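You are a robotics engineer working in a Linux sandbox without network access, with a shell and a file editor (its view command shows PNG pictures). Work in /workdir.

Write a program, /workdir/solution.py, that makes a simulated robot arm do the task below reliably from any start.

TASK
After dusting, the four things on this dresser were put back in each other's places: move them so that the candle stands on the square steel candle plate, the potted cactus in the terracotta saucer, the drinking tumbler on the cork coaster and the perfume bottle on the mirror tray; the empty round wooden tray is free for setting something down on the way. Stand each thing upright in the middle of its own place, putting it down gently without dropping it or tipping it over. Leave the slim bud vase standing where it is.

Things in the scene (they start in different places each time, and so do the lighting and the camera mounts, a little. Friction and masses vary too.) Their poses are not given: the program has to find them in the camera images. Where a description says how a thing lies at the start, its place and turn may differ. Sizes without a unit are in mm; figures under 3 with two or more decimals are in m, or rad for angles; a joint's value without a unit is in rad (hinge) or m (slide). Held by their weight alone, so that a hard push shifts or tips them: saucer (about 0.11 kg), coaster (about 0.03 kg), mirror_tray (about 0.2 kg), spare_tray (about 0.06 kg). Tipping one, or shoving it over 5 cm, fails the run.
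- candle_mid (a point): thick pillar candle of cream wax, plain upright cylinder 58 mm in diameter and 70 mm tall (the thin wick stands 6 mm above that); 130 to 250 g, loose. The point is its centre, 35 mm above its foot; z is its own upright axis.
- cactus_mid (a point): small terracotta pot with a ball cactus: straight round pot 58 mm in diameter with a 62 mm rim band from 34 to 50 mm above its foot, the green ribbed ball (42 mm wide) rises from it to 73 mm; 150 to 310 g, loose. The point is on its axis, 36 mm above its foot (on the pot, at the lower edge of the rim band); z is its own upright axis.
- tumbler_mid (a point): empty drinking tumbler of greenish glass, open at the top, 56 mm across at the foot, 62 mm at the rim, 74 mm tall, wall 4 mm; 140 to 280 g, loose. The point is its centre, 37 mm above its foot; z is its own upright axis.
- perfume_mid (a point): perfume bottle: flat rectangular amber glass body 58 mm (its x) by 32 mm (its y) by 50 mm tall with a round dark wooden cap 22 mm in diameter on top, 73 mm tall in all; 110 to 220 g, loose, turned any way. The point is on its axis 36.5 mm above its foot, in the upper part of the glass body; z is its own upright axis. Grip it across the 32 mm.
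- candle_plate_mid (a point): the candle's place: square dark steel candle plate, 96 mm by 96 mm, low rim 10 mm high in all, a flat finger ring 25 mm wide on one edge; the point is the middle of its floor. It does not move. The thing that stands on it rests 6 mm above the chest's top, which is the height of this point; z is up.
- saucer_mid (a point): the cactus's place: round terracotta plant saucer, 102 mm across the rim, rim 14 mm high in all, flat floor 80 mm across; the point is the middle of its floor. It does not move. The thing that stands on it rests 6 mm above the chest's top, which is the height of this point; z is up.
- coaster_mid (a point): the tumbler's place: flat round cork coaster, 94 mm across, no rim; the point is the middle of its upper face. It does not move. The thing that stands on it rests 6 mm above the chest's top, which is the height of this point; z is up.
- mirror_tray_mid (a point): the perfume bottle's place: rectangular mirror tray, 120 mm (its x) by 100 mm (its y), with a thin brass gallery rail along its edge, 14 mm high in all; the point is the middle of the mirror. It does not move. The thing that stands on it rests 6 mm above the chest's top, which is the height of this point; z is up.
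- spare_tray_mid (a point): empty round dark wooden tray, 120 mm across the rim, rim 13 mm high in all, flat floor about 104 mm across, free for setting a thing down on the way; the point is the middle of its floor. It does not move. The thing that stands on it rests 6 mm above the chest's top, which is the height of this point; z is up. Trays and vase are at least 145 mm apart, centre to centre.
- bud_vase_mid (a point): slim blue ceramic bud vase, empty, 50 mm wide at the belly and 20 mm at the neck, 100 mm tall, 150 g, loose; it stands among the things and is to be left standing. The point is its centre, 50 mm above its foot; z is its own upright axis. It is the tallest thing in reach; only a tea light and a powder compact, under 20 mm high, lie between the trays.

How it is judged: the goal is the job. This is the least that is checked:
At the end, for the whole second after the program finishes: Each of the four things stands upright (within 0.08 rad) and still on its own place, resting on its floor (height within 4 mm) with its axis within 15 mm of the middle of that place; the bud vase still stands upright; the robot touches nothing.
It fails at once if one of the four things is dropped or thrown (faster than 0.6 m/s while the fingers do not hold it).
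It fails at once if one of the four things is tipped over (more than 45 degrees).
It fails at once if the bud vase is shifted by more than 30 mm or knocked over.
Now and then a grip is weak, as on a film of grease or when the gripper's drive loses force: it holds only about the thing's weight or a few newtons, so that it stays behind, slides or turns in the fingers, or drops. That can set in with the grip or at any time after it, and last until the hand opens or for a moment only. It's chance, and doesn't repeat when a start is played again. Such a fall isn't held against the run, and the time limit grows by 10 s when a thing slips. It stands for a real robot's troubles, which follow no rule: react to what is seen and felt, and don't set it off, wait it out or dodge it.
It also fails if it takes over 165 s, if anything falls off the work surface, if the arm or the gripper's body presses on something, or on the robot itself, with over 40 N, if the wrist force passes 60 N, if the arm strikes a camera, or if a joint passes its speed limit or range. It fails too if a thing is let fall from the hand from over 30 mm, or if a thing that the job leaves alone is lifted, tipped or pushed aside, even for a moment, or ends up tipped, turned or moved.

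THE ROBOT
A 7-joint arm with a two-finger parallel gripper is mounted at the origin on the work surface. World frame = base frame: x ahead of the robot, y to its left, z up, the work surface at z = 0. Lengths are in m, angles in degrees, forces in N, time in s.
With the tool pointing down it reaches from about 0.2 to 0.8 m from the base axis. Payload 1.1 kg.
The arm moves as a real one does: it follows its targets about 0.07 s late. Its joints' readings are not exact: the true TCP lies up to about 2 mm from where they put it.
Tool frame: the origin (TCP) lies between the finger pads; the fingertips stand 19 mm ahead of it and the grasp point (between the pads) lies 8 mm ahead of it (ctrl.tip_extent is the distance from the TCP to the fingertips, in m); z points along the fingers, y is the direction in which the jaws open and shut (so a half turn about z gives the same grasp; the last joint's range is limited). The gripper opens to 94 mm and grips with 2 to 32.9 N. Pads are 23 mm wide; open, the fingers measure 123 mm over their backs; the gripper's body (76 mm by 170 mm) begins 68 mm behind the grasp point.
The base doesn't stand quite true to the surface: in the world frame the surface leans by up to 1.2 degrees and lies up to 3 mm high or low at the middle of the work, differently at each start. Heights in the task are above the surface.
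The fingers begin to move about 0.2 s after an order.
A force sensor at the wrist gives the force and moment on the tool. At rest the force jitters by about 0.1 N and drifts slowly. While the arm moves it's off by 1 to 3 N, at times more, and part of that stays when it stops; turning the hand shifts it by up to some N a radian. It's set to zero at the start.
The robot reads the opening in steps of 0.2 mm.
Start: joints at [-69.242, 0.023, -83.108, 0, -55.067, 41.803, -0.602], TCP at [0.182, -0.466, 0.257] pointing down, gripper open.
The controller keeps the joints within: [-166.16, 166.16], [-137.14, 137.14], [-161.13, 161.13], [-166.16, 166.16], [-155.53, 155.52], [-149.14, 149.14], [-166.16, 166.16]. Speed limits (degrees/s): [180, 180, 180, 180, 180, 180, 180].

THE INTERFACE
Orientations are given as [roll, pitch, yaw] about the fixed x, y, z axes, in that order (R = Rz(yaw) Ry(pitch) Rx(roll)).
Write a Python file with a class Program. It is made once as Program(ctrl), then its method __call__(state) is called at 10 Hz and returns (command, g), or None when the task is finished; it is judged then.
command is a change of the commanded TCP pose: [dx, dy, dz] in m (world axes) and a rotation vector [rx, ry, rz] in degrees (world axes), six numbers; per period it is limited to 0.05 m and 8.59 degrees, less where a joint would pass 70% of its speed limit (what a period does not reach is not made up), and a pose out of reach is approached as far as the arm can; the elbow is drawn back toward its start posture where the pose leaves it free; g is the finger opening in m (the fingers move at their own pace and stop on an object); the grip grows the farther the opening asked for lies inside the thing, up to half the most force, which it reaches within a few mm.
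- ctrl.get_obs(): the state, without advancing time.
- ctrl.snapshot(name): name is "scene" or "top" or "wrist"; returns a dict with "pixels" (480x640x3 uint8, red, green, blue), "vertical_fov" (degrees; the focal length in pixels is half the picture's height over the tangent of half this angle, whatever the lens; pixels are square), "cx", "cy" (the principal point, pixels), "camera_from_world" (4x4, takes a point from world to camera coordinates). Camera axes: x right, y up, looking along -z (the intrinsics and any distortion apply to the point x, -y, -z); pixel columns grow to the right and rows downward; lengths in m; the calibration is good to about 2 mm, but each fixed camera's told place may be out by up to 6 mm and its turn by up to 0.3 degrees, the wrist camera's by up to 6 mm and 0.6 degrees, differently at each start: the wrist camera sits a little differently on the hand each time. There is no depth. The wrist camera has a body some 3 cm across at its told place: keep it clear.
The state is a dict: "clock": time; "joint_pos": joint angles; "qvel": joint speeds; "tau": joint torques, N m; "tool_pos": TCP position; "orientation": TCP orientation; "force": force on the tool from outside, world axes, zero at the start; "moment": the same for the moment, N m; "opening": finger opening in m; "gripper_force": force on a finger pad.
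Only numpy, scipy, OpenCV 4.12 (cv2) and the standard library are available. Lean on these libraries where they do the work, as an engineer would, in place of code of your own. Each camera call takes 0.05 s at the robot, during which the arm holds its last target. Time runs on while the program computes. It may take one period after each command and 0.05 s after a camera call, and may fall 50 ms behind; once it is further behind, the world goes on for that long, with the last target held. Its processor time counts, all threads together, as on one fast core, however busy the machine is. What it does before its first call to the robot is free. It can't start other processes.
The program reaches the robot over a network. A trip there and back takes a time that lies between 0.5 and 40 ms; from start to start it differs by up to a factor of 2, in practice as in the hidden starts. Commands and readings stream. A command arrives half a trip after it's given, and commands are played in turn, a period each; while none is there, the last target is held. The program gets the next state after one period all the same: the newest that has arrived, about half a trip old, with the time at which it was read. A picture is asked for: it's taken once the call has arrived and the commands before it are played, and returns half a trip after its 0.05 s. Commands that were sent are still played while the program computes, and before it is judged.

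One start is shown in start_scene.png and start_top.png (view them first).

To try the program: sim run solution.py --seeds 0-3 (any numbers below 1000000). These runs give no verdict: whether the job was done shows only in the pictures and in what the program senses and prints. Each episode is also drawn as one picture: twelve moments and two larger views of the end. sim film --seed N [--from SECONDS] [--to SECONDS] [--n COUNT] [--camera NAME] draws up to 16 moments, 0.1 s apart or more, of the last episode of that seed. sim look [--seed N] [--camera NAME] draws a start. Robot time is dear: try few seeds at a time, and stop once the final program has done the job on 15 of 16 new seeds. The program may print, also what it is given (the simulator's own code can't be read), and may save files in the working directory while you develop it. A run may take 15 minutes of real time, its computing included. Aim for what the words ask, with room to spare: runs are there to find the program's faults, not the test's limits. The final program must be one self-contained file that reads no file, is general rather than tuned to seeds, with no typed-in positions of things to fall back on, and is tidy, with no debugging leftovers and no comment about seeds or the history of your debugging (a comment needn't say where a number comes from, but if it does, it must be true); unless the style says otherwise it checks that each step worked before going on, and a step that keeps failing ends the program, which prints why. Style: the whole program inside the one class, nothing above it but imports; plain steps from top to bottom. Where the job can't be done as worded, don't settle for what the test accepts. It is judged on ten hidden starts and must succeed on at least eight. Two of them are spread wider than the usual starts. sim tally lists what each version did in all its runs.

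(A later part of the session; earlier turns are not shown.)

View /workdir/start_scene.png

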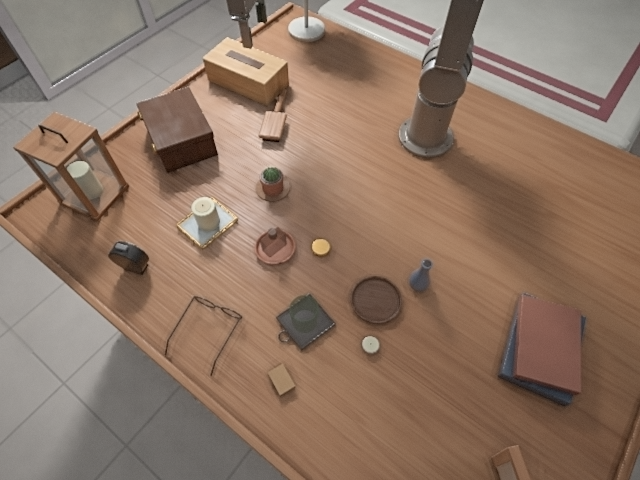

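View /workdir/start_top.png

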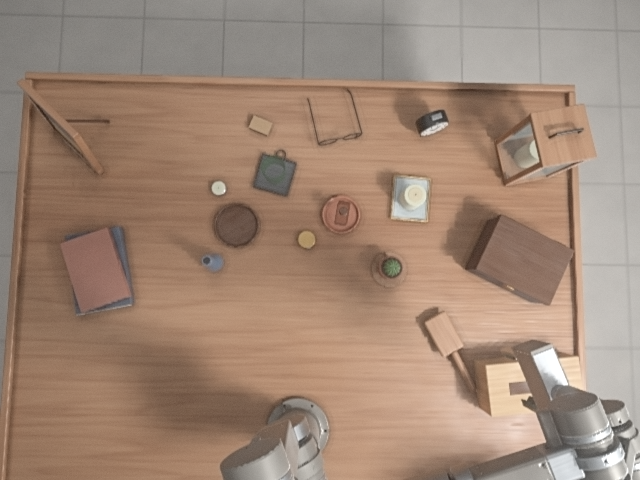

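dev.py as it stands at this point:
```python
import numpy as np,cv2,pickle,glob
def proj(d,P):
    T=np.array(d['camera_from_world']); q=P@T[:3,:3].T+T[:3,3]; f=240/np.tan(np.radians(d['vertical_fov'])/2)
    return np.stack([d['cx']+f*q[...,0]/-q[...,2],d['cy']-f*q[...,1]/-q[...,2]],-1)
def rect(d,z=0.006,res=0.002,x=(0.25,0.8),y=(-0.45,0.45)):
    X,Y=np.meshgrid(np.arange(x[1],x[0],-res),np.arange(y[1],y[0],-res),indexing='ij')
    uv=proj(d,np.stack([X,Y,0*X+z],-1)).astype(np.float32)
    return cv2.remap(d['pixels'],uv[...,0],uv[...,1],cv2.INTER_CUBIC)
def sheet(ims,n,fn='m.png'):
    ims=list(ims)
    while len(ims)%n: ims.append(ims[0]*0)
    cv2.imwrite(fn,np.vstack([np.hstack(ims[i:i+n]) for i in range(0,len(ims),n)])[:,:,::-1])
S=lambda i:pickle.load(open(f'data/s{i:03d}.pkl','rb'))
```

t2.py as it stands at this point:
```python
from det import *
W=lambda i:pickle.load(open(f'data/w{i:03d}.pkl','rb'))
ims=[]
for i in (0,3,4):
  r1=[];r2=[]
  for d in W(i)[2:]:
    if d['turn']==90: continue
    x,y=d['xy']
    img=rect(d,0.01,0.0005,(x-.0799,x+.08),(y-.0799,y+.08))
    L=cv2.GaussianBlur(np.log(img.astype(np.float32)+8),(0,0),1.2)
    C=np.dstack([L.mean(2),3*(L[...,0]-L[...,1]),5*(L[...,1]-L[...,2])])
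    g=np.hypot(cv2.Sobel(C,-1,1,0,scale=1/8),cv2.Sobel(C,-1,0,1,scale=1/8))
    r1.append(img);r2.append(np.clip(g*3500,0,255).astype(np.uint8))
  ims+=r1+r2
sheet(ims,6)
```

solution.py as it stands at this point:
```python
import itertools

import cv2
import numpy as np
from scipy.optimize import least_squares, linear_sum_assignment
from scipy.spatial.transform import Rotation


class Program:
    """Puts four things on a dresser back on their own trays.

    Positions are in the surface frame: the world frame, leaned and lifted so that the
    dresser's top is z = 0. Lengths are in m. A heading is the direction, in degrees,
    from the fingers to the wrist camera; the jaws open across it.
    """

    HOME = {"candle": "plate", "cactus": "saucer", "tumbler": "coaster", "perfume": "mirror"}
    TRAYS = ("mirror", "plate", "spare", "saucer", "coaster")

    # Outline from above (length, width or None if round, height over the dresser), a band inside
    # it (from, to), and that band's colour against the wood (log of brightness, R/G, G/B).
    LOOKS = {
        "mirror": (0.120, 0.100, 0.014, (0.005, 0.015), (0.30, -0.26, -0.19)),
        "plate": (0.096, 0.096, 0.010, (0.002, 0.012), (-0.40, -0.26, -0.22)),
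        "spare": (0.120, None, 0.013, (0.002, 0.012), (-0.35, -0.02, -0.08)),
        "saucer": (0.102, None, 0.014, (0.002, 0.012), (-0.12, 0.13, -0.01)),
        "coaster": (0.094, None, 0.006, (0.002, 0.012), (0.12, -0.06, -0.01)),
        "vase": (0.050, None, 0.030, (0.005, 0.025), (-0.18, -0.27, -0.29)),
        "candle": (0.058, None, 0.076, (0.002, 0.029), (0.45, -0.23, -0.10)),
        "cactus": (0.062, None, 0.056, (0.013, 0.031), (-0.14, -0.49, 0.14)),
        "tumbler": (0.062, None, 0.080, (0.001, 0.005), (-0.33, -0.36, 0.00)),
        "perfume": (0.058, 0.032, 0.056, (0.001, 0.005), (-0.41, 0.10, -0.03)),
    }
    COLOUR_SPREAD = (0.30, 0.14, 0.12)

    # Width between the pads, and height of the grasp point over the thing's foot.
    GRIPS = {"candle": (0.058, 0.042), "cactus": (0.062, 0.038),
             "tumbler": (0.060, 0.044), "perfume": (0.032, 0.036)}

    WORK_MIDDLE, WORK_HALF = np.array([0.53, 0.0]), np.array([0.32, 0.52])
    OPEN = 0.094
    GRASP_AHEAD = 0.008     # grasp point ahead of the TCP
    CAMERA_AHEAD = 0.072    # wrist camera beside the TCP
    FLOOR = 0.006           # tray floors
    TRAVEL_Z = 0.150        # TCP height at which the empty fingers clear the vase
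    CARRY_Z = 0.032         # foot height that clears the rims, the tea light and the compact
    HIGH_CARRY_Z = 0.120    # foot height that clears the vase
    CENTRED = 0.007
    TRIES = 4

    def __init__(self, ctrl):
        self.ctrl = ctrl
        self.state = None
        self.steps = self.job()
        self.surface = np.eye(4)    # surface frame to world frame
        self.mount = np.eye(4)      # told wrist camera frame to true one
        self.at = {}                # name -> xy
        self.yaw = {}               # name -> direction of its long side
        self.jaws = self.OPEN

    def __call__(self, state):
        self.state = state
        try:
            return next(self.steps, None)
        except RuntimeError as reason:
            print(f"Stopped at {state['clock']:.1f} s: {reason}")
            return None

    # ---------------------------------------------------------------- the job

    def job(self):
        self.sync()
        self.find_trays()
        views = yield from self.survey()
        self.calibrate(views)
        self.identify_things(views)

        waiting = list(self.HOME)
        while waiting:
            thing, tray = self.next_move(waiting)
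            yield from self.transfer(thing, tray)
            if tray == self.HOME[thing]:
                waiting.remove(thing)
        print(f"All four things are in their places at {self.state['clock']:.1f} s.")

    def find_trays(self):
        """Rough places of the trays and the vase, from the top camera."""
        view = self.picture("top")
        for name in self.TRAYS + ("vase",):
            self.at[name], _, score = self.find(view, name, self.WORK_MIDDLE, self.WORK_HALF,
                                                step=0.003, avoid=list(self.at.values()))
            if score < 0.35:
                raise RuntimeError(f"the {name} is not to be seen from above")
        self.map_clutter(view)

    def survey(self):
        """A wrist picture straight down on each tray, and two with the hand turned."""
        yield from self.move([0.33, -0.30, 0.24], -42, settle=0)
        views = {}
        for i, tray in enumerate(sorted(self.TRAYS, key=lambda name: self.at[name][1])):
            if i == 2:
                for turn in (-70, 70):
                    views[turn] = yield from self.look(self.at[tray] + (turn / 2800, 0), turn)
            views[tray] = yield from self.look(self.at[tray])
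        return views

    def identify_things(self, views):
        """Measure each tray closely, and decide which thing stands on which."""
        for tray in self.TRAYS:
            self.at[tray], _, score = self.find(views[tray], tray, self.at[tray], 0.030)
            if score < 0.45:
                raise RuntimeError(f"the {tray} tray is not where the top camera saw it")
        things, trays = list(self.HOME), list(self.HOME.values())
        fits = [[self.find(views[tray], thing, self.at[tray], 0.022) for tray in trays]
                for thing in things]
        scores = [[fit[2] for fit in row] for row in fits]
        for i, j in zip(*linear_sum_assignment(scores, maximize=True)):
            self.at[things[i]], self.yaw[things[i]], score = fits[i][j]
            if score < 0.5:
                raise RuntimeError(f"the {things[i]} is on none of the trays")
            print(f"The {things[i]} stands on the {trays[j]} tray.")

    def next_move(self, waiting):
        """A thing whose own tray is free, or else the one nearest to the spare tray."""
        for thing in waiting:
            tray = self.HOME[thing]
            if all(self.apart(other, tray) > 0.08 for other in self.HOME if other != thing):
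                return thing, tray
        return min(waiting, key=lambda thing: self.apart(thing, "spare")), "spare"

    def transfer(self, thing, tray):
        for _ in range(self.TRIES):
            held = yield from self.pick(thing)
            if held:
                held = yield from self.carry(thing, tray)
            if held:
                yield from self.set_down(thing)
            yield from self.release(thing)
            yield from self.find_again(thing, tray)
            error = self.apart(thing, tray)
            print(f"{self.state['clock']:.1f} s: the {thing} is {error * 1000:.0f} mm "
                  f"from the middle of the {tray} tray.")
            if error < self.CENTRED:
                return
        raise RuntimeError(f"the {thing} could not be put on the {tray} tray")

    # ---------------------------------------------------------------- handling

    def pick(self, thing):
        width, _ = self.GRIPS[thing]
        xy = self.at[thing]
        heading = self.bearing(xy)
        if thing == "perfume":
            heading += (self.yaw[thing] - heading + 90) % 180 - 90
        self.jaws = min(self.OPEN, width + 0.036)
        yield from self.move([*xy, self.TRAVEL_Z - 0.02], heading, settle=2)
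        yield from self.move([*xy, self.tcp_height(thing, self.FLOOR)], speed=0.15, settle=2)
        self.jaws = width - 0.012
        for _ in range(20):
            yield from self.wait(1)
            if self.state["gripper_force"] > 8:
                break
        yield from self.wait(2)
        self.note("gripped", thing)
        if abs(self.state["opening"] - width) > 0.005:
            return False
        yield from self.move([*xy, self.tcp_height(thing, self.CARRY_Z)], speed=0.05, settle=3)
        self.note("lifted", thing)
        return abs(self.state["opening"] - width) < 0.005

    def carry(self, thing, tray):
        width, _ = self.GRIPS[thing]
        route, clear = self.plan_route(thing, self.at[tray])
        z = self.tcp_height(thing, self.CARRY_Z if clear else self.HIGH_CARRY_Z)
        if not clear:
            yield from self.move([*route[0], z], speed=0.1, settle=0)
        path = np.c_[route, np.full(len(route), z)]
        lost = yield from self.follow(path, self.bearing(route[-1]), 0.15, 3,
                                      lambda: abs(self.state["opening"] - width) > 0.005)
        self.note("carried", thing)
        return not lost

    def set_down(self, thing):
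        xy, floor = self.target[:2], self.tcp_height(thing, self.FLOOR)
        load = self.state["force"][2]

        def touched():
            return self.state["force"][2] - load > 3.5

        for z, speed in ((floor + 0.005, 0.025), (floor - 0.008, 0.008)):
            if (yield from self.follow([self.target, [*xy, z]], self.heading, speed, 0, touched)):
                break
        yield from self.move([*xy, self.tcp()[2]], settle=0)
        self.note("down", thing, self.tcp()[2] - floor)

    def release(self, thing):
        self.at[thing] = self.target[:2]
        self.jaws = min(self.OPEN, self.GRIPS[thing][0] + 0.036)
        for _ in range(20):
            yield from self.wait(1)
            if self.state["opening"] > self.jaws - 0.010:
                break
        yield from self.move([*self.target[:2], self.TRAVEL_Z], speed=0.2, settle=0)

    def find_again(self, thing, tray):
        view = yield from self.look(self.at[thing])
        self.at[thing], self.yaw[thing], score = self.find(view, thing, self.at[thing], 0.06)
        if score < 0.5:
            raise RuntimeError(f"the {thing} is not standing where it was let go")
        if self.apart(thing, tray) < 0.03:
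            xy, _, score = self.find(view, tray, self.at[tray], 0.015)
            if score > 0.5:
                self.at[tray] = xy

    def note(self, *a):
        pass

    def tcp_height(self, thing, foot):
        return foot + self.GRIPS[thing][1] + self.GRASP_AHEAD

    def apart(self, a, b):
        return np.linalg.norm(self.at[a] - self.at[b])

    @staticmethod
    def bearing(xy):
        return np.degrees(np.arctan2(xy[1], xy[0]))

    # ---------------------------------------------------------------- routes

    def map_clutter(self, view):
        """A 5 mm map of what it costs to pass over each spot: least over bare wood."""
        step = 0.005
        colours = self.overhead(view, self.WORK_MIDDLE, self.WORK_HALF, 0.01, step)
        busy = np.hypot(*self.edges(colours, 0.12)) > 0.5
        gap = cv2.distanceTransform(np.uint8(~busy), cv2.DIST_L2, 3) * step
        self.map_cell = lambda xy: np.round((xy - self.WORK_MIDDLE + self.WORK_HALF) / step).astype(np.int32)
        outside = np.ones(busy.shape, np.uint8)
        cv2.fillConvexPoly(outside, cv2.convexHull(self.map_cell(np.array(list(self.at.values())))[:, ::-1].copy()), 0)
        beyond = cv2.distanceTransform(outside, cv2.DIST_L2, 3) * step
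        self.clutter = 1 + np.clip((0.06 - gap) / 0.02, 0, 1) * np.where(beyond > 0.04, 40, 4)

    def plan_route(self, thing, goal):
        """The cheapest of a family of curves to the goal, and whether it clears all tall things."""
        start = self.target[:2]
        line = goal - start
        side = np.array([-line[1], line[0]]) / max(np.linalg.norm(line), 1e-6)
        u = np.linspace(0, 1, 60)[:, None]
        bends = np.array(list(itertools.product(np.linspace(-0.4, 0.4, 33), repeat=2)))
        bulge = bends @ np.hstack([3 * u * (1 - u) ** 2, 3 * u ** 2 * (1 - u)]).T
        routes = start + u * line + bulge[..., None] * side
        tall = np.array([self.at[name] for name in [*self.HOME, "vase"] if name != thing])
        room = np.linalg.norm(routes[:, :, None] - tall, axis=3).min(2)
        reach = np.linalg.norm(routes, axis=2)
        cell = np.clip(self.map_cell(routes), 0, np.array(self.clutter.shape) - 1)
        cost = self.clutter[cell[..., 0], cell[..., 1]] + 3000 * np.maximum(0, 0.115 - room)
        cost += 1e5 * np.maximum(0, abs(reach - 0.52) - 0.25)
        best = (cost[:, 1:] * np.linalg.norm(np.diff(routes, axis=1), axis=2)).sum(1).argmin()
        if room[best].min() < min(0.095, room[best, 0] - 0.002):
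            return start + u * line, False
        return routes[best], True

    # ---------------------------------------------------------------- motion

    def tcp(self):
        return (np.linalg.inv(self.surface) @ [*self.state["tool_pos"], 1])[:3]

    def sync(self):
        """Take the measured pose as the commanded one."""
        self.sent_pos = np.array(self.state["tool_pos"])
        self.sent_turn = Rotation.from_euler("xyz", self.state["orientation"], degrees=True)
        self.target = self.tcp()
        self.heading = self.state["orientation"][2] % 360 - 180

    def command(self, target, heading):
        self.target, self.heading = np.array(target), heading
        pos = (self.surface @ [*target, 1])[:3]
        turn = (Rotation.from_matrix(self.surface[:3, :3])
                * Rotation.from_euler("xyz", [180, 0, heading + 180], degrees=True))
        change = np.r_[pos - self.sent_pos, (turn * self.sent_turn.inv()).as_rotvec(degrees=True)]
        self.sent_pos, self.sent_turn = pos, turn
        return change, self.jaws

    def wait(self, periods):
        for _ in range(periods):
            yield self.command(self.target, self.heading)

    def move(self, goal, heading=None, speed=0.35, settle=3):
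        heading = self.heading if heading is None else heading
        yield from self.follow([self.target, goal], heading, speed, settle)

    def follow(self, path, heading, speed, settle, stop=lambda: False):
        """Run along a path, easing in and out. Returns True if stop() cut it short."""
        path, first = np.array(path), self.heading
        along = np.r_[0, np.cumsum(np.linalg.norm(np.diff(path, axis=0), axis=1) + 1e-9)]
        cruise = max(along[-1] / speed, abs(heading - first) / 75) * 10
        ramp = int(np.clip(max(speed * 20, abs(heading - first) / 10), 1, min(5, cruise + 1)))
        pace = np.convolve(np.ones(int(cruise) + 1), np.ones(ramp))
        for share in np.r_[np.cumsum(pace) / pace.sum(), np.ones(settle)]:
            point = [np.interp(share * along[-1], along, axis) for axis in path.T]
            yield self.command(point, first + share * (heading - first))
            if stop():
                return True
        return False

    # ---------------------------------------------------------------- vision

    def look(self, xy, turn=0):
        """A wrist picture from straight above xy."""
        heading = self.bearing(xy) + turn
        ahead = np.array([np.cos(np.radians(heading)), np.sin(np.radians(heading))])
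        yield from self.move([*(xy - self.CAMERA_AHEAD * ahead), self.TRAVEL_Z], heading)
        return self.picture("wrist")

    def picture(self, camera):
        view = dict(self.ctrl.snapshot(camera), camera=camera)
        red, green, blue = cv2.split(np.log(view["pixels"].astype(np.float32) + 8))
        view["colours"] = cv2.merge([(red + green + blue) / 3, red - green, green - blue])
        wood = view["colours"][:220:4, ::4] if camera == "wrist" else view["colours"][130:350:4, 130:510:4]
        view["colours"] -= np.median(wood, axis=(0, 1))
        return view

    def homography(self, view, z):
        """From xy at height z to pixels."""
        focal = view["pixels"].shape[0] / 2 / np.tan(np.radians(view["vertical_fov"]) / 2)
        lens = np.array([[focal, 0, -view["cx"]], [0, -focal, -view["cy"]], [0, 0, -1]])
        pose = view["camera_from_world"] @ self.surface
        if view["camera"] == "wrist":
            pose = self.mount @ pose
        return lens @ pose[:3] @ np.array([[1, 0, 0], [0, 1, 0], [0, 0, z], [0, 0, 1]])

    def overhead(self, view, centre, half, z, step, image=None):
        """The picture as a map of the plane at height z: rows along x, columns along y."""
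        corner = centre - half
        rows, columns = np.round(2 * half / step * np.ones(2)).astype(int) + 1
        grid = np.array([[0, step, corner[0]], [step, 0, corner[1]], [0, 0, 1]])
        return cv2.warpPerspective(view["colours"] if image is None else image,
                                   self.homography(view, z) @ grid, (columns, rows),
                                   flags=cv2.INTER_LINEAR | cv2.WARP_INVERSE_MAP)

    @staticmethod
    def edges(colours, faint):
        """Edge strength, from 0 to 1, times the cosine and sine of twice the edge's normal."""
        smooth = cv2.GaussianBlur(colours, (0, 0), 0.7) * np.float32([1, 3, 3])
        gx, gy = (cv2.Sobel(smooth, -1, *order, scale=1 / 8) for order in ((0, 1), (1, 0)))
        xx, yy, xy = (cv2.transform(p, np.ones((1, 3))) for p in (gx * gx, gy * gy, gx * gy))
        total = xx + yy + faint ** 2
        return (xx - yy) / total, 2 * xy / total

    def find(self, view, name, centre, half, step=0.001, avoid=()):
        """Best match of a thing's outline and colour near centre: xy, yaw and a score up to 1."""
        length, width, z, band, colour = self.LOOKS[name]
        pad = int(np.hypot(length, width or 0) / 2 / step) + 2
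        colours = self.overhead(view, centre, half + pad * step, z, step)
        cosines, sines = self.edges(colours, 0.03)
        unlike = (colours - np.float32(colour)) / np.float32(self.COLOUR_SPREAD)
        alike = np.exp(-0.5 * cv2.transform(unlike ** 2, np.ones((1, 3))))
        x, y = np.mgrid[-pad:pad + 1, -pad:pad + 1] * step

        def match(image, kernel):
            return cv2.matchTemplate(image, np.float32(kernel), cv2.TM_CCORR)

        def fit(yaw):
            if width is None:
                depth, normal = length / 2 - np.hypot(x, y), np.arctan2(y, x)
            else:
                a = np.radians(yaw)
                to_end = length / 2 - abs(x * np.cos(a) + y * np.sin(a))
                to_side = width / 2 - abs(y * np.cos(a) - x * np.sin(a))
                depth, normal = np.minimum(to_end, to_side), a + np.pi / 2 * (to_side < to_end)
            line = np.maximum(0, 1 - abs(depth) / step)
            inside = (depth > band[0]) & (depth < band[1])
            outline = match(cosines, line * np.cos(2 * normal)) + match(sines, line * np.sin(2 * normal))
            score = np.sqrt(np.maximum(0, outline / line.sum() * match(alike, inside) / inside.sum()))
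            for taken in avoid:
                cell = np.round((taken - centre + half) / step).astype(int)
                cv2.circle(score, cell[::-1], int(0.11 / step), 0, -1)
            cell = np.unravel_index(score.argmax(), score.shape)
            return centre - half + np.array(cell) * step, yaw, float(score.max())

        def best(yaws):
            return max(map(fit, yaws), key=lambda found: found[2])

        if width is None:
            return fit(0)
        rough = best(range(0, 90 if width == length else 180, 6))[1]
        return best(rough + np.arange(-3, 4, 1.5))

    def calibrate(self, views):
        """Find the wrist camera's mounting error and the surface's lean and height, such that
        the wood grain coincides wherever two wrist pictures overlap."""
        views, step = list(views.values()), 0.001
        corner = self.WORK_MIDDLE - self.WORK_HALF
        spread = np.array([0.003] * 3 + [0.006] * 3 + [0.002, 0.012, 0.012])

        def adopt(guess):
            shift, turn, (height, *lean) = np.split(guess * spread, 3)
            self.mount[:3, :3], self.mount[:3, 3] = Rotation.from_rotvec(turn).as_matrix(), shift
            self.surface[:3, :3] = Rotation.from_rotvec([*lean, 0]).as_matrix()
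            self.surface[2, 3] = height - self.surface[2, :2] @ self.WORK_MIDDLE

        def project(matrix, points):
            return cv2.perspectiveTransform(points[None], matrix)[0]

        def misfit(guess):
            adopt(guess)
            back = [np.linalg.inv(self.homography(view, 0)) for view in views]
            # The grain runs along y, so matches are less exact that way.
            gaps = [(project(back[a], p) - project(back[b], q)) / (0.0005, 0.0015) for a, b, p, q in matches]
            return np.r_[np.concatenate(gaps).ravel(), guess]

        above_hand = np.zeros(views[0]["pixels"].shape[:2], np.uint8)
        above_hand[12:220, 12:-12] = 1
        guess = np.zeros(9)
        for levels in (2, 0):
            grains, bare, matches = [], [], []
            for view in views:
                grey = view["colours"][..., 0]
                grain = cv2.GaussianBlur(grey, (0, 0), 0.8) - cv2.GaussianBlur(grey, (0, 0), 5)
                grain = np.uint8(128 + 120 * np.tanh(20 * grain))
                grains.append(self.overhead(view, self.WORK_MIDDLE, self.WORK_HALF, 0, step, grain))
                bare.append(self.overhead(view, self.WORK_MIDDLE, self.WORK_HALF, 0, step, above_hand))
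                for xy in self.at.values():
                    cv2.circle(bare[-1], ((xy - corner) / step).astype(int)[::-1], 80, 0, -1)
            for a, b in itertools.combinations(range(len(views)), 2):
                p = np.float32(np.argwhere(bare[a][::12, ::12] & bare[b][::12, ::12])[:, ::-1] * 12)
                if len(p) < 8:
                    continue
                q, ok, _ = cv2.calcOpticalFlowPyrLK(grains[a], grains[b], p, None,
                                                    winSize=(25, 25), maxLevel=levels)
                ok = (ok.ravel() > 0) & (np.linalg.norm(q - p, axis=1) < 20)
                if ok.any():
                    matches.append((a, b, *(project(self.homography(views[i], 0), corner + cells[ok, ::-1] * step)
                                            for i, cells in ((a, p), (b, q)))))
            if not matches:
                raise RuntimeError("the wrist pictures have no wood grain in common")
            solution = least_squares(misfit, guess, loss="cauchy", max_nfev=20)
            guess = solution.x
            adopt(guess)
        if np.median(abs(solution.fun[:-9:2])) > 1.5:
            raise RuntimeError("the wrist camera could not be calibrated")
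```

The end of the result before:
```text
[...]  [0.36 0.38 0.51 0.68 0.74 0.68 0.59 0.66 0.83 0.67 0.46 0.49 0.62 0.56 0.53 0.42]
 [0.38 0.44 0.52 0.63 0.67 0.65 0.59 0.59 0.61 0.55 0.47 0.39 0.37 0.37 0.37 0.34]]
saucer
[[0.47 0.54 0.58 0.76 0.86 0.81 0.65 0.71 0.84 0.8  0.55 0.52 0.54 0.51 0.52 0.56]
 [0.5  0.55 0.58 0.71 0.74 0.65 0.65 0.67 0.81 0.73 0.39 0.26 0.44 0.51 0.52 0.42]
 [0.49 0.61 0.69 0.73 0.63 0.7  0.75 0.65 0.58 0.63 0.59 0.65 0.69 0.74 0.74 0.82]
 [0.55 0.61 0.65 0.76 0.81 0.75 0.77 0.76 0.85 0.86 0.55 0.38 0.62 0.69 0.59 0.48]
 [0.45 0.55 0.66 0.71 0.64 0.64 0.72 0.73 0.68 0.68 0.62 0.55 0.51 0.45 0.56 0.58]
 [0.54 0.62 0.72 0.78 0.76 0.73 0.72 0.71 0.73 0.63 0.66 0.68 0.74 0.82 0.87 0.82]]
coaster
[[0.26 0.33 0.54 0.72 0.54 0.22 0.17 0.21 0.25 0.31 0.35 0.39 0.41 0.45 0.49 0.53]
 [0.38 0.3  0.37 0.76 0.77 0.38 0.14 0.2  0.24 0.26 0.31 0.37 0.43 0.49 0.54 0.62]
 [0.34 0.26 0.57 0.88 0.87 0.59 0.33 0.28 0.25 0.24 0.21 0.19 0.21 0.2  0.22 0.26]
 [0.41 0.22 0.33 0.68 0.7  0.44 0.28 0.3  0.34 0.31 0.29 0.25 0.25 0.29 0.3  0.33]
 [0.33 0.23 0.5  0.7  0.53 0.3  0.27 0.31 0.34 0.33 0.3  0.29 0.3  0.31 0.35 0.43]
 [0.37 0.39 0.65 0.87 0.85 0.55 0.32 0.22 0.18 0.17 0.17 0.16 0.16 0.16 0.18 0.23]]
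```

```bash
cd /workdir; cat > t7.py <<'E'
from dev import *
import sys,io,contextlib
np.set_printoptions(precision=2,suppress=True,linewidth=190)
class C:
    def snapshot(s,n): return s.d
src=open('solution.py').read()
src=src.replace("return centre - half + np.array(cell) * step, yaw, float(score.max())","s2=score.copy();cv2.circle(s2,np.array(cell)[::-1],4 if step<.002 else 30,0,-1)\n            return centre - half + np.array(cell) * step, yaw, float(score.max()),s2.max()")
for w,f in [('1, 3, 3',.03),('1, 3, 3',.06),('0.5, 3, 5',.03),('0.5, 3, 5',.05),('0.25, 3, 5',.04),('0.5, 4, 5',.07)]:
    g={};exec(src.replace('[1, 3, 3]',f'[{w}]').replace('colours, 0.03',f'colours, {f}'),g);P=g['Program'];R={}
    for i in range(24):
        c=C();c.d=S(i)['top'];p=P(c);v=p.picture('top')
        for name in p.TRAYS+('vase',):
            xy,_,a,b=p.find(v,name,p.WORK_MIDDLE,np.array([.25,.453]),step=.003,avoid=list(p.at.values()));p.at[name]=xy
            R.setdefault('T'+name,[]).append((a,a-b))
    for i in range(6):
        L=pickle.load(open(f'data/w{i:03d}.pkl','rb'));c=C();p=P(c)
        for d in L[2:]:
            c.d=d;v=p.picture('wrist');r=p.find(v,d['tray'],d['xy'],.03);R.setdefault(d['tray'],[]).append((r[2],r[2]-r[3]))
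            if d['tray']!='spare':
                r,n=max(((p.find(v,n,d['xy'],.03),n) for n in p.HOME),key=lambda t:t[0][2]);R.setdefault(n,[]).append((r[2],r[2]-r[3]))
    print(w,f);print('  '.join(f'{k}{np.min(v,0)}' for k,v in R.items()))
E
python3 t7.py
```

```text
1, 3, 3 0.03
Tmirror[0.75 0.4 ]  Tplate[0.57 0.38]  Tspare[0.72 0.17]  Tsaucer[0.69 0.19]  Tcoaster[0.64 0.11]  Tvase[0.53 0.24]  coaster[0.64 0.09]  cactus[0.69 0.03]  plate[0.67 0.04]  perfume[0.69 0.07]  mirror[0.76 0.03]  candle[0.89 0.2 ]  saucer[0.66 0.03]  tumbler[0.68 0.09]  spare[0.72 0.  ]
1, 3, 3 0.06
Tmirror[0.72 0.4 ]  Tplate[0.55 0.39]  Tspare[0.66 0.21]  Tsaucer[0.62 0.19]  Tcoaster[0.54 0.08]  Tvase[0.5  0.21]  coaster[0.56 0.08]  cactus[0.61 0.03]  plate[0.66 0.06]  perfume[0.67 0.1 ]  mirror[0.73 0.04]  candle[0.78 0.21]  saucer[0.61 0.04]  tumbler[0.67 0.12]  spare[0.6 0. ]
0.5, 3, 5 0.03
Tmirror[0.75 0.41]  Tplate[0.57 0.38]  Tspare[0.69 0.19]  Tsaucer[0.69 0.2 ]  Tcoaster[0.63 0.11]  Tvase[0.58 0.29]  coaster[0.62 0.09]  cactus[0.71 0.05]  plate[0.68 0.03]  perfume[0.69 0.08]  mirror[0.77 0.02]  candle[0.93 0.16]  saucer[0.66 0.03]  tumbler[0.68 0.1 ]  spare[0.73 0.02]
0.5, 3, 5 0.05
Tmirror[0.73 0.4 ]  Tplate[0.56 0.38]  Tspare[0.63 0.18]  Tsaucer[0.64 0.21]  Tcoaster[0.56 0.09]  Tvase[0.57 0.27]  coaster[0.56 0.08]  cactus[0.67 0.05]  plate[0.67 0.04]  perfume[0.67 0.09]  mirror[0.76 0.01]  candle[0.89 0.22]  saucer[0.63 0.04]  tumbler[0.67 0.12]  spare[0.66 0.02]
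0.25, 3, 5 0.04
Tmirror[0.74 0.41]  Tplate[0.56 0.38]  Tspare[0.62 0.15]  Tsaucer[0.66 0.21]  Tcoaster[0.57 0.1 ]  Tvase[0.59 0.29]  coaster[0.58 0.09]  cactus[0.69 0.06]  plate[0.68 0.04]  perfume[0.68 0.09]  mirror[0.76 0.01]  candle[0.92 0.21]  saucer[0.64 0.04]  tumbler[0.68 0.11]  spare[0.69 0.03]
0.5, 4, 5 0.07
Tmirror[0.72 0.41]  Tplate[0.55 0.39]  Tspare[0.57 0.14]  Tsaucer[0.62 0.22]  Tcoaster[0.5  0.07]  Tvase[0.56 0.27]  coaster[0.54 0.08]  cactus[0.65 0.06]  plate[0.67 0.07]  perfume[0.66 0.1 ]  mirror[0.75 0.01]  candle[0.85 0.24]  saucer[0.61 0.03]  tumbler[0.67 0.12]  spare[0.6  0.03]
```

```bash
cd /workdir; python3 - <<'E'
s=open('solution.py').read()
s=s.replace("""            inside = (depth > band[0]) & (depth < band[1])
""","""            around = (depth < -2 * step) & (depth > -6 * step)
            line = line / line.sum() - 0.5 * around / around.sum()
            inside = (depth > band[0]) & (depth < band[1])
""").replace("outline / line.sum() * match","outline * match").replace("/ 2 / step) + 2","/ 2 / step) + 7")
open('solution.py','w').write(s)
s=open('t7.py').read()
s=s.replace("[('1, 3, 3',.03),('1, 3, 3',.06),('0.5, 3, 5',.03),('0.5, 3, 5',.05),('0.25, 3, 5',.04),('0.5, 4, 5',.07)]","[('1, 3, 3',.03),('0.5, 3, 5',.03),('0.5, 3, 5',.045),('0.7, 3, 4',.04)]")
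open('t7.py','w').write(s)
E
python3 t7.py
```

```text
1, 3, 3 0.03
Tmirror[0.67 0.35]  Tplate[0.52 0.37]  Tspare[0.63 0.11]  Tsaucer[0.57 0.1 ]  Tcoaster[0.59 0.08]  Tvase[0.44 0.12]  coaster[0.55 0.08]  cactus[0.62 0.06]  plate[0.59 0.05]  perfume[0.64 0.09]  mirror[0.63 0.01]  candle[0.82 0.23]  saucer[0.53 0.01]  tumbler[0.54 0.11]  spare[0.59 0.  ]
0.5, 3, 5 0.03
Tmirror[0.68 0.35]  Tplate[0.51 0.35]  Tspare[0.64 0.12]  Tsaucer[0.6  0.12]  Tcoaster[0.59 0.09]  Tvase[0.5  0.18]  coaster[0.55 0.09]  cactus[0.64 0.07]  plate[0.62 0.03]  perfume[0.64 0.09]  mirror[0.63 0.  ]  candle[0.84 0.24]  saucer[0.55 0.02]  tumbler[0.54 0.11]  spare[0.61 0.03]
0.5, 3, 5 0.045
Tmirror[0.68 0.36]  Tplate[0.52 0.37]  Tspare[0.61 0.13]  Tsaucer[0.58 0.14]  Tcoaster[0.54 0.09]  Tvase[0.5  0.18]  coaster[0.52 0.09]  cactus[0.62 0.08]  plate[0.63 0.08]  perfume[0.64 0.1 ]  mirror[0.63 0.  ]  candle[0.83 0.3 ]  saucer[0.55 0.02]  tumbler[0.55 0.12]  spare[0.61 0.05]
0.7, 3, 4 0.04
Tmirror[0.68 0.36]  Tplate[0.52 0.38]  Tspare[0.63 0.16]  Tsaucer[0.58 0.13]  Tcoaster[0.57 0.09]  Tvase[0.48 0.16]  coaster[0.54 0.09]  cactus[0.62 0.07]  plate[0.62 0.05]  perfume[0.64 0.1 ]  mirror[0.64 0.  ]  candle[0.82 0.28]  saucer[0.54 0.02]  tumbler[0.55 0.12]  spare[0.59 0.02]
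```

```bash
cd /workdir; python3 - <<'E'
s=open('solution.py').read()
s=s.replace("[1, 3, 3]","[0.5, 3, 5]").replace("colours, 0.03","colours, 0.045")
s=s.replace("line = np.maximum(0, 1 - abs(depth) / step)","line = np.maximum(0, 1 - abs(depth) / max(step, 0.002))")
s=s.replace("""self.find(view, name, self.WORK_MIDDLE, self.WORK_HALF,""","""self.find(view, name, self.WORK_MIDDLE, self.SEARCH_HALF,""")
s=s.replace("""    OPEN = 0.094""","""    SEARCH_HALF = np.array([0.249, 0.453])
    OPEN = 0.094""")
s=s.replace("score < 0.45","score < 0.35").replace("score < 0.5:","score < 0.4:").replace("score > 0.5","score > 0.4")
open('solution.py','w').write(s)
E
cat > t8.py <<'E'
from dev import *
from solution import Program
class C:
    def snapshot(s,n): return s.d
def draw(p,v,items,c,half=.075):
    ims=v['pixels'].copy();big=cv2.resize(ims,None,fx=2,fy=2,interpolation=cv2.INTER_CUBIC)
    for n,xy,yaw,sc in items:
        l,w,z=p.LOOKS[n][:3];a=np.linspace(0,6.283,40)
        if w is None: P=np.c_[np.cos(a),np.sin(a)]*l/2
        else:
            P=np.c_[np.cos(a),np.sin(a)];P=P/abs(P).max(1)[:,None]*[l/2,w/2];y=np.radians(yaw);P=P@np.array([[np.cos(y),np.sin(y)],[-np.sin(y),np.cos(y)]])
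        for u in cv2.perspectiveTransform((P+xy)[None],p.homography(v,z))[0]: cv2.circle(big,np.round(u*2+.5).astype(int),1,(0,255,255),-1)
    out=big[100:500,440:840].copy();cv2.putText(out,' '.join(f'{n} {sc:.2f}' for n,_,_,sc in items),(5,15),0,.5,(255,255,255));return out
if __name__=='__main__':
  ims=[]
  for i in range(6):
    L=pickle.load(open(f'data/w{i:03d}.pkl','rb'));c=C();p=Program(c);c.d=L[0];p.find_trays();V={}
    for d in L[2:]:
        c.d=d;V[d['turn'] or d['tray']]=p.picture('wrist')
    p.calibrate(V);p.identify_things(V)
    print([p.find(V[k],'spare',p.at['spare'],.03)[0] for k in (-90,90,'spare')])
    for t in p.TRAYS:
        ims.append(draw(p,V[t],[(n,*p.find(V[t],n,p.at[n],.02)) for n in [t,*p.HOME] if p.apart(n,t)<.03],0))
  sheet(ims,5)
E
python3 t8.py | grep -v stands
```

View /workdir/m.png

```text
[array([0.44 , 0.263]), array([0.44 , 0.263]), array([0.44 , 0.263])]
[array([ 0.512, -0.323]), array([ 0.512, -0.323]), array([ 0.512, -0.323])]
[array([ 0.642, -0.117]), array([ 0.642, -0.118]), array([ 0.642, -0.118])]
[array([0.47 , 0.109]), array([0.47 , 0.109]), array([0.47 , 0.109])]
[array([0.537, 0.347]), array([0.537, 0.347]), array([0.537, 0.347])]
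[array([0.441, 0.119]), array([0.44, 0.12]), array([0.442, 0.119])]
```

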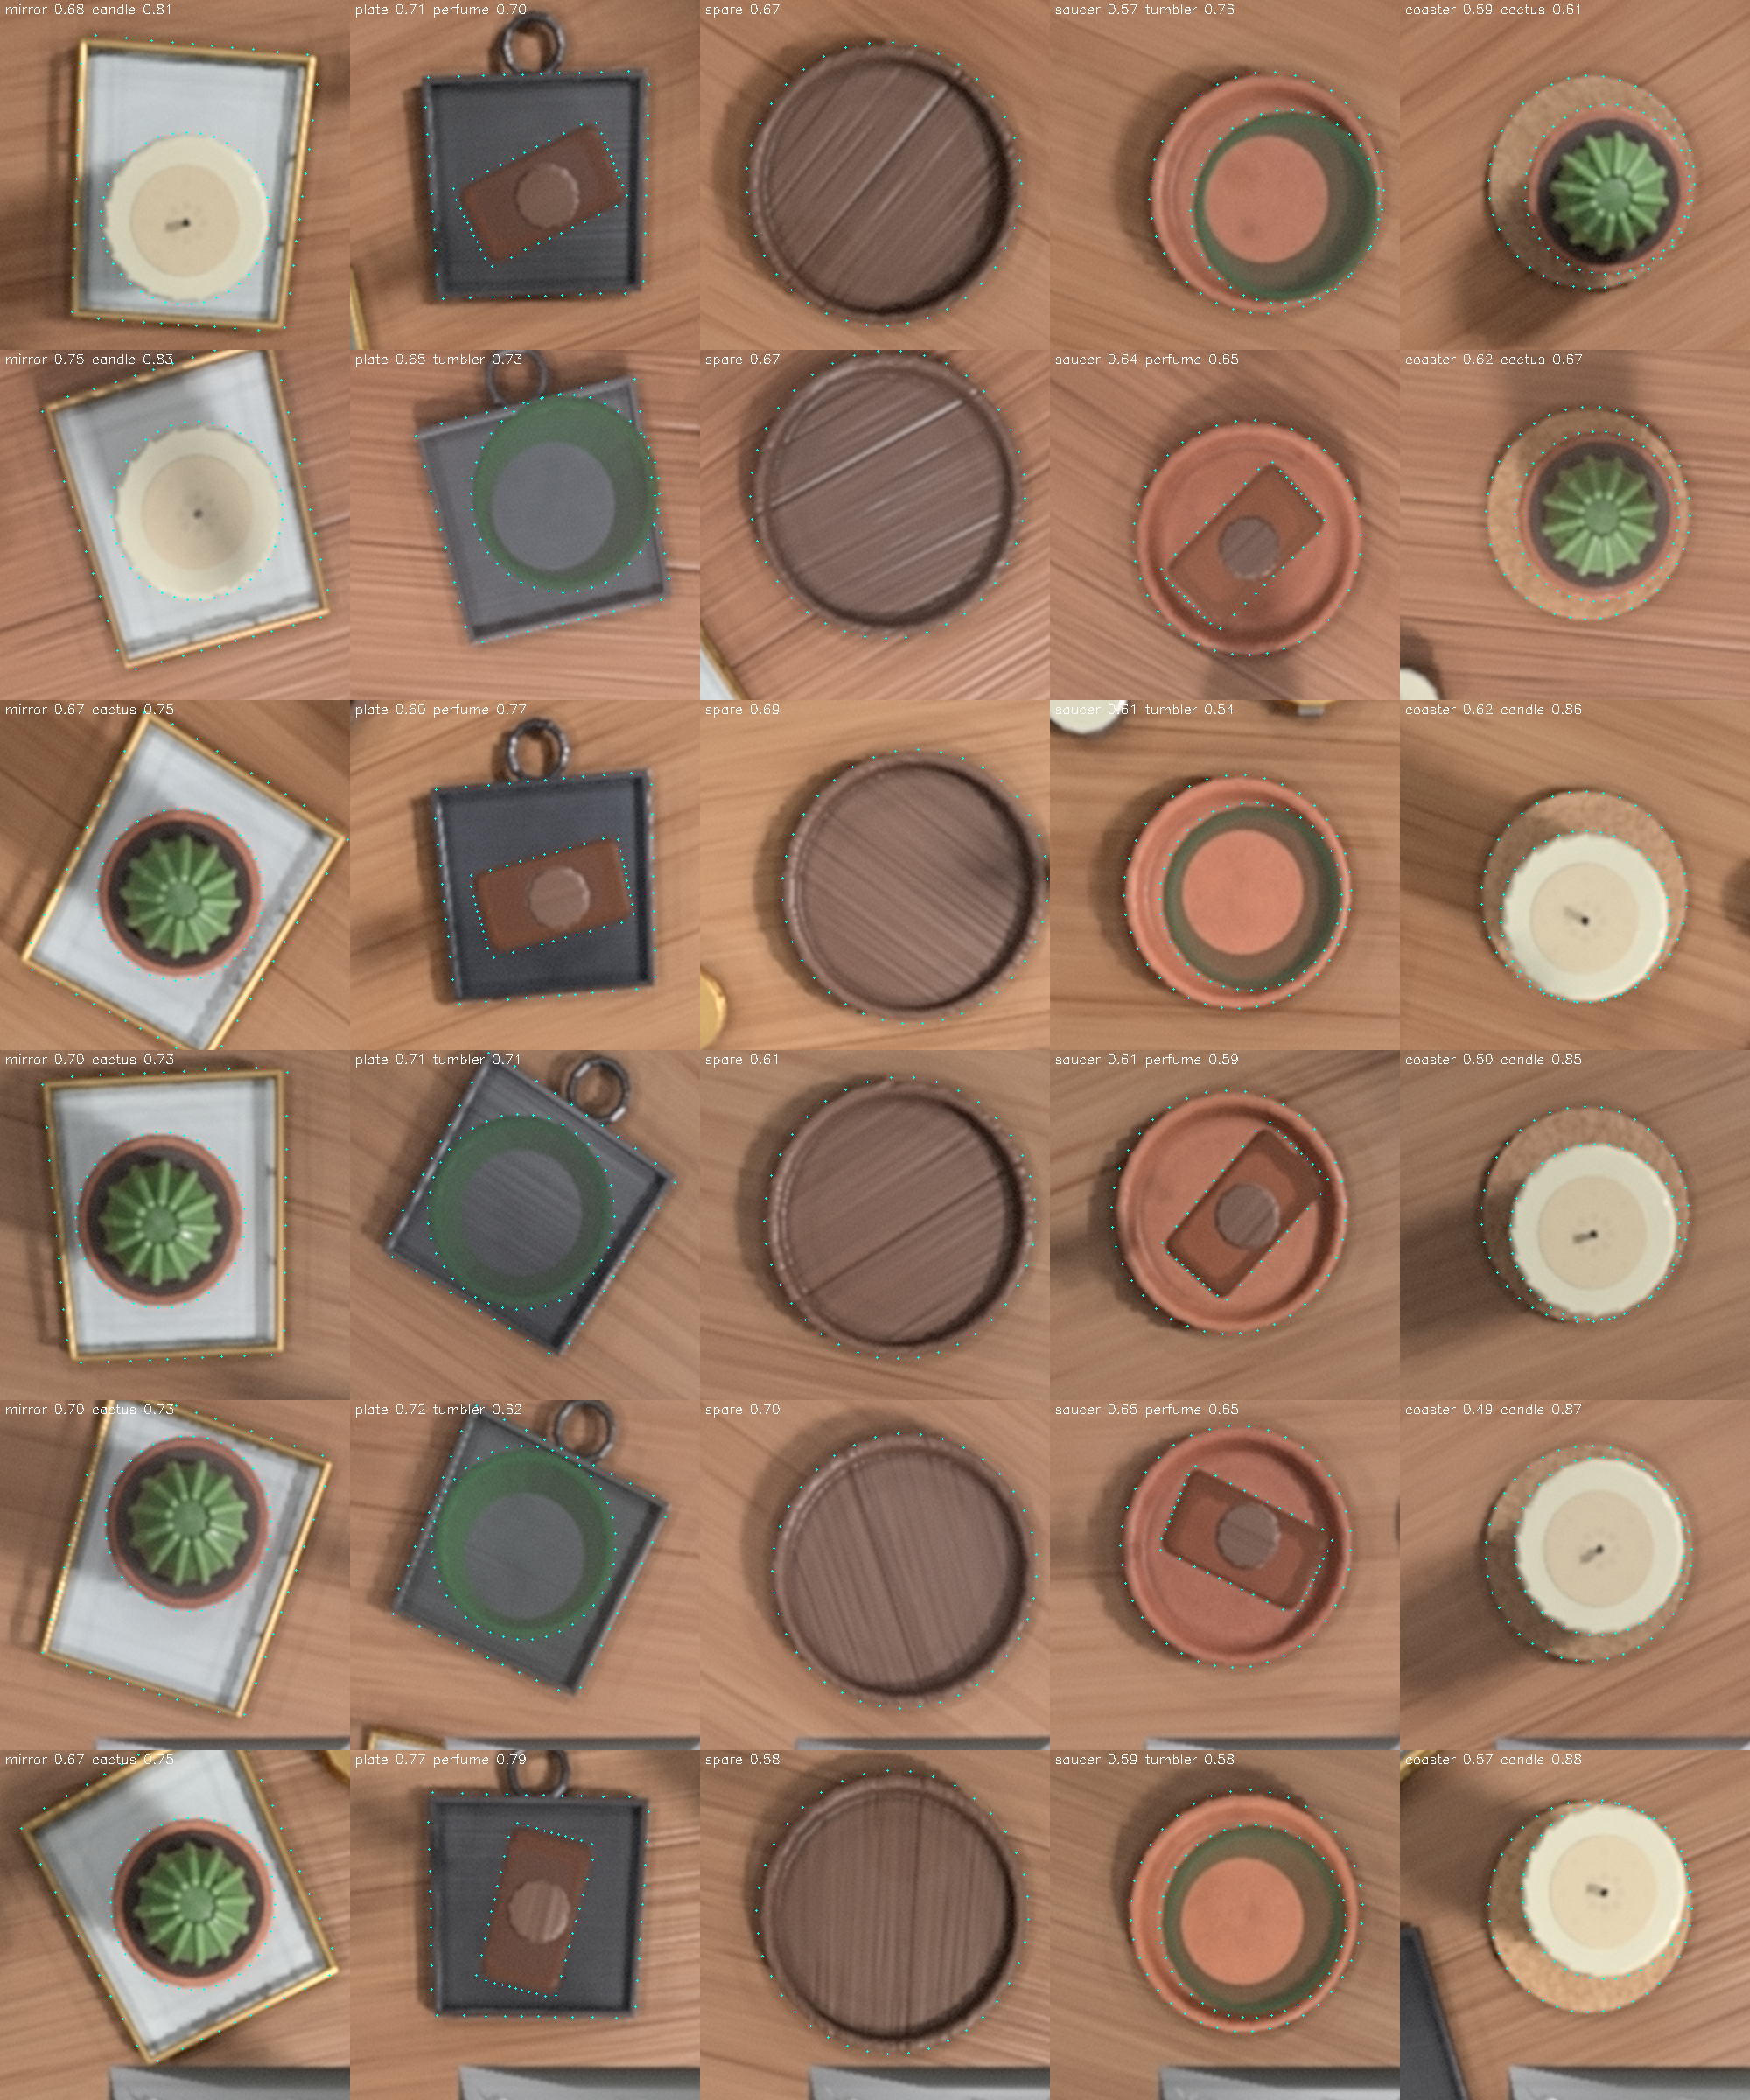

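```bash
cd /workdir; sed -i 's/"cactus": (0.062, None/"cactus": (0.060, None/' solution.py
cat > wrap.txt <<'E'

import pickle, hashlib, os
Base = Program
class Program(Base):
    def __init__(s, c):
        super().__init__(c); s.L = []; s.P = []; s.N = []
    def picture(s, cam):
        v = super().picture(cam)
        s.P.append(dict({k: x for k, x in v.items() if k != 'colours'}, t=s.state['clock'], tcp=s.tcp(), jaws=s.jaws, opening=s.state['opening'], heading=s.heading))
        return v
    def note(s, *a):
        st = s.state
        print('  ', round(st['clock'], 1), *a, 'open', st['opening'], 'gf', round(st['gripper_force'], 1), 'F', np.round(st['force'], 1), 'err', np.round((s.tcp() - s.target) * 1e3, 1))
        if NOTEPICS: s.picture('wrist'); s.P[-1]['note'] = a
    def __call__(s, st):
        r = super().__call__(st)
        s.L.append(dict(st, target=s.target.copy(), tcp=s.tcp(), jaws=s.jaws))
        if r is None:
            h = hashlib.md5(s.P[0]['camera_from_world'].tobytes()).hexdigest()[:6]
            print('LOG', h, np.round(s.mount[:3, 3] * 1e3, 1), np.round(s.surface[2] * 1e3, 1))
            pickle.dump(dict(L=s.L, P=s.P, mount=s.mount, surface=s.surface, at=s.at), open(f'data/r_{h}.pkl', 'wb'))
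        return r
E
cat > go.sh <<'E'
#!/bin/bash
(cat solution.py wrap.txt; echo "NOTEPICS=${2:-0}") > devsol.py
sim run devsol.py --seeds $1 > run.log; cat run.log
python3 - <<'P'
import re,os
for b in re.split(r'\n(?=seed )',open('run.log').read()):
    m=re.search(r'LOG (\w{6})',b)
    if m: os.rename(f'data/r_{m[1]}.pkl','data/r%03d.pkl'%int(re.match(r'seed (\d+)',b)[1]))
P
E
chmod +x go.sh; ./go.sh 0-1 1
```

```text
seed 0: ran (72.72 s, 0.96 s of it while the program computed)
  peaks (forces smoothed over 0.04 s; joint_speed as a share of its limit): {'wrist_N': 5.85, 'joint_speed': 0.54}
  printed:
    The candle stands on the mirror tray.
    The cactus stands on the coaster tray.
    The tumbler stands on the saucer tray.
    The perfume stands on the plate tray.
       16.6 gripped tumbler open 0.060587999999999996 gf 16.4 F [-2.5 -0.8  1. ] err [ 0.1 -0.5 -0. ]
       17.6 lifted tumbler open 0.060587999999999996 gf 16.5 F [-1.8 -1.1 -2.8] err [ 0.4 -0.1  1.4]
       19.7 carried tumbler open 0.060587999999999996 gf 16.5 F [-1.3 -0.8 -2.4] err [-0.3  0.3  1.2]
       21.4 down tumbler 0.0017189298887031815 open 0.060587999999999996 gf 16.4 F [-2.7 -1.5  4.8] err [ 0.2  0.2 -0. ]
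    23.5 s: the tumbler is 0 mm from the middle of the spare tray.
       27.4 gripped cactus open 0.061577999999999994 gf 16.4 F [-1.4 -0.1  0.5] err [-0.1 -0.1  0.1]
       28.3 lifted cactus open 0.061577999999999994 gf 16.5 F [-0.9  0.2 -2.8] err [ 0.8 -0.1  1.3]
       32.9 carried cactus open 0.061577999999999994 gf 16.5 F [-1.7 -1.2 -2.3] err [ 0.1 -0.1  0.8]
       35.2 down cactus -0.0022839603850772078 open 0.061577999999999994 gf 16.4 F [-3.5 -2.4  5.3] err [ 0.4 -0.3 -0. ]
    37.4 s: the cactus is 4 mm from the middle of the saucer tray.
       40.2 gripped tumbler open 0.06039 gf 16.4 F [-2.  -0.4  0.7] err [ 0.1 -0.4  0.1]
       41.1 lifted tumbler open 0.06039 gf 16.5 F [-2.  -0.8 -2.3] err [ 0.3 -0.   1.3]
       46.1 carried tumbler open 0.06039 gf 16.5 F [-0.9  0.3 -2.4] err [-0.3 -0.3  0.8]
       48.0 down tumbler 0.0007819598971162342 open 0.06039 gf 16.4 F [-2.3  0.4  4.4] err [-0.1 -0.8 -0.1]
    50.0 s: the tumbler is 2 mm from the middle of the coaster tray.
       53.1 gripped candle open 0.057617999999999996 gf 16.4 F [-1.5 -0.3 -0.2] err [ 0.1 -0.5 -0. ]
       54.1 lifted candle open 0.057617999999999996 gf 16.4 F [-1.4 -0.3 -1.2] err [ 0.5 -0.2  1.4]
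       57.2 carried candle open 0.057617999999999996 gf 16.5 F [-1.4 -1.  -1.3] err [-0.8  0.   0.7]
       58.5 down candle 0.00521081379107529 open 0.057617999999999996 gf 16.5 F [-2.8 -1.8  3.5] err [-0.2  0.1  0. ]
    60.5 s: the candle is 1 mm from the middle of the spare tray.
       64.5 gripped perfume open 0.032076 gf 16.4 F [ 0.  -0.1  0.9] err [ 0.2 -0.3 -0. ]
       65.5 lifted perfume open 0.032076 gf 16.4 F [ 0.4  0.4 -1.4] err [ 0.6 -0.   1.4]
       67.3 carried perfume open 0.032076 gf 16.4 F [-1.3 -0.4 -1.1] err [ 0.8 -1.   2.1]
       69.3 down perfume 0.00023659506786166684 open 0.032076 gf 16.4 F [-2.5 -0.3  4.7] err [ 0.5 -0.1 -0.1]
    Stopped at 71.3 s: the perfume is not standing where it was let go
    LOG b312a6 [ 2.7 -3.9  1.8] [  6.4  12.3 999.9  -1.1]
seed 1: ran (42.58 s, 0.92 s of it while the program computed)
  peaks (forces smoothed over 0.04 s; joint_speed as a share of its limit): {'wrist_N': 5.49, 'joint_speed': 0.63}
  printed:
    The candle stands on the mirror tray.
    The cactus stands on the coaster tray.
    The tumbler stands on the plate tray.
    The perfume stands on the saucer tray.
       16.7 gripped candle open 0.057617999999999996 gf 16.4 F [0.1 0.6 0. ] err [-0.4 -1.   0. ]
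       17.7 lifted candle open 0.057617999999999996 gf 16.4 F [ 0.5  1.  -1.7] err [ 0.2 -1.4  1.3]
       19.4 carried candle open 0.057617999999999996 gf 16.4 F [ 0.4  0.6 -1.5] err [ 0.1 -0.9  0.5]
       21.4 down candle -0.00039444616878621386 open 0.057617999999999996 gf 16.5 F [-0.1  0.9  4.8] err [ 0.2 -1.2 -0. ]
    23.5 s: the candle is 1 mm from the middle of the spare tray.
       27.6 gripped perfume open 0.031878 gf 16.4 F [0.4 0.8 0.1] err [-0.3  0.2  0. ]
       28.6 lifted perfume open 0.031878 gf 16.4 F [ 0.5  0.6 -1.9] err [ 0.6 -0.4  1.4]
       33.5 carried perfume open 0.031878 gf 16.4 F [ 0.3  0.8 -1.8] err [-0.3 -1.4  0.6]
       39.0 down perfume -0.0005161037501714497 open 0.031878 gf 16.5 F [-0.1  1.   5.5] err [ 0.3 -0.7 -0. ]
    Stopped at 41.2 s: the perfume is not standing where it was let go
    LOG 073f4a [-4.6 -2.  -0. ] [-12.1  -2.9 999.9   6.8]
seed 0 drawn, picture: /workdir/pics/film_33_0.png
seed 1 drawn, picture: /workdir/pics/film_33_1.png
2 run
```

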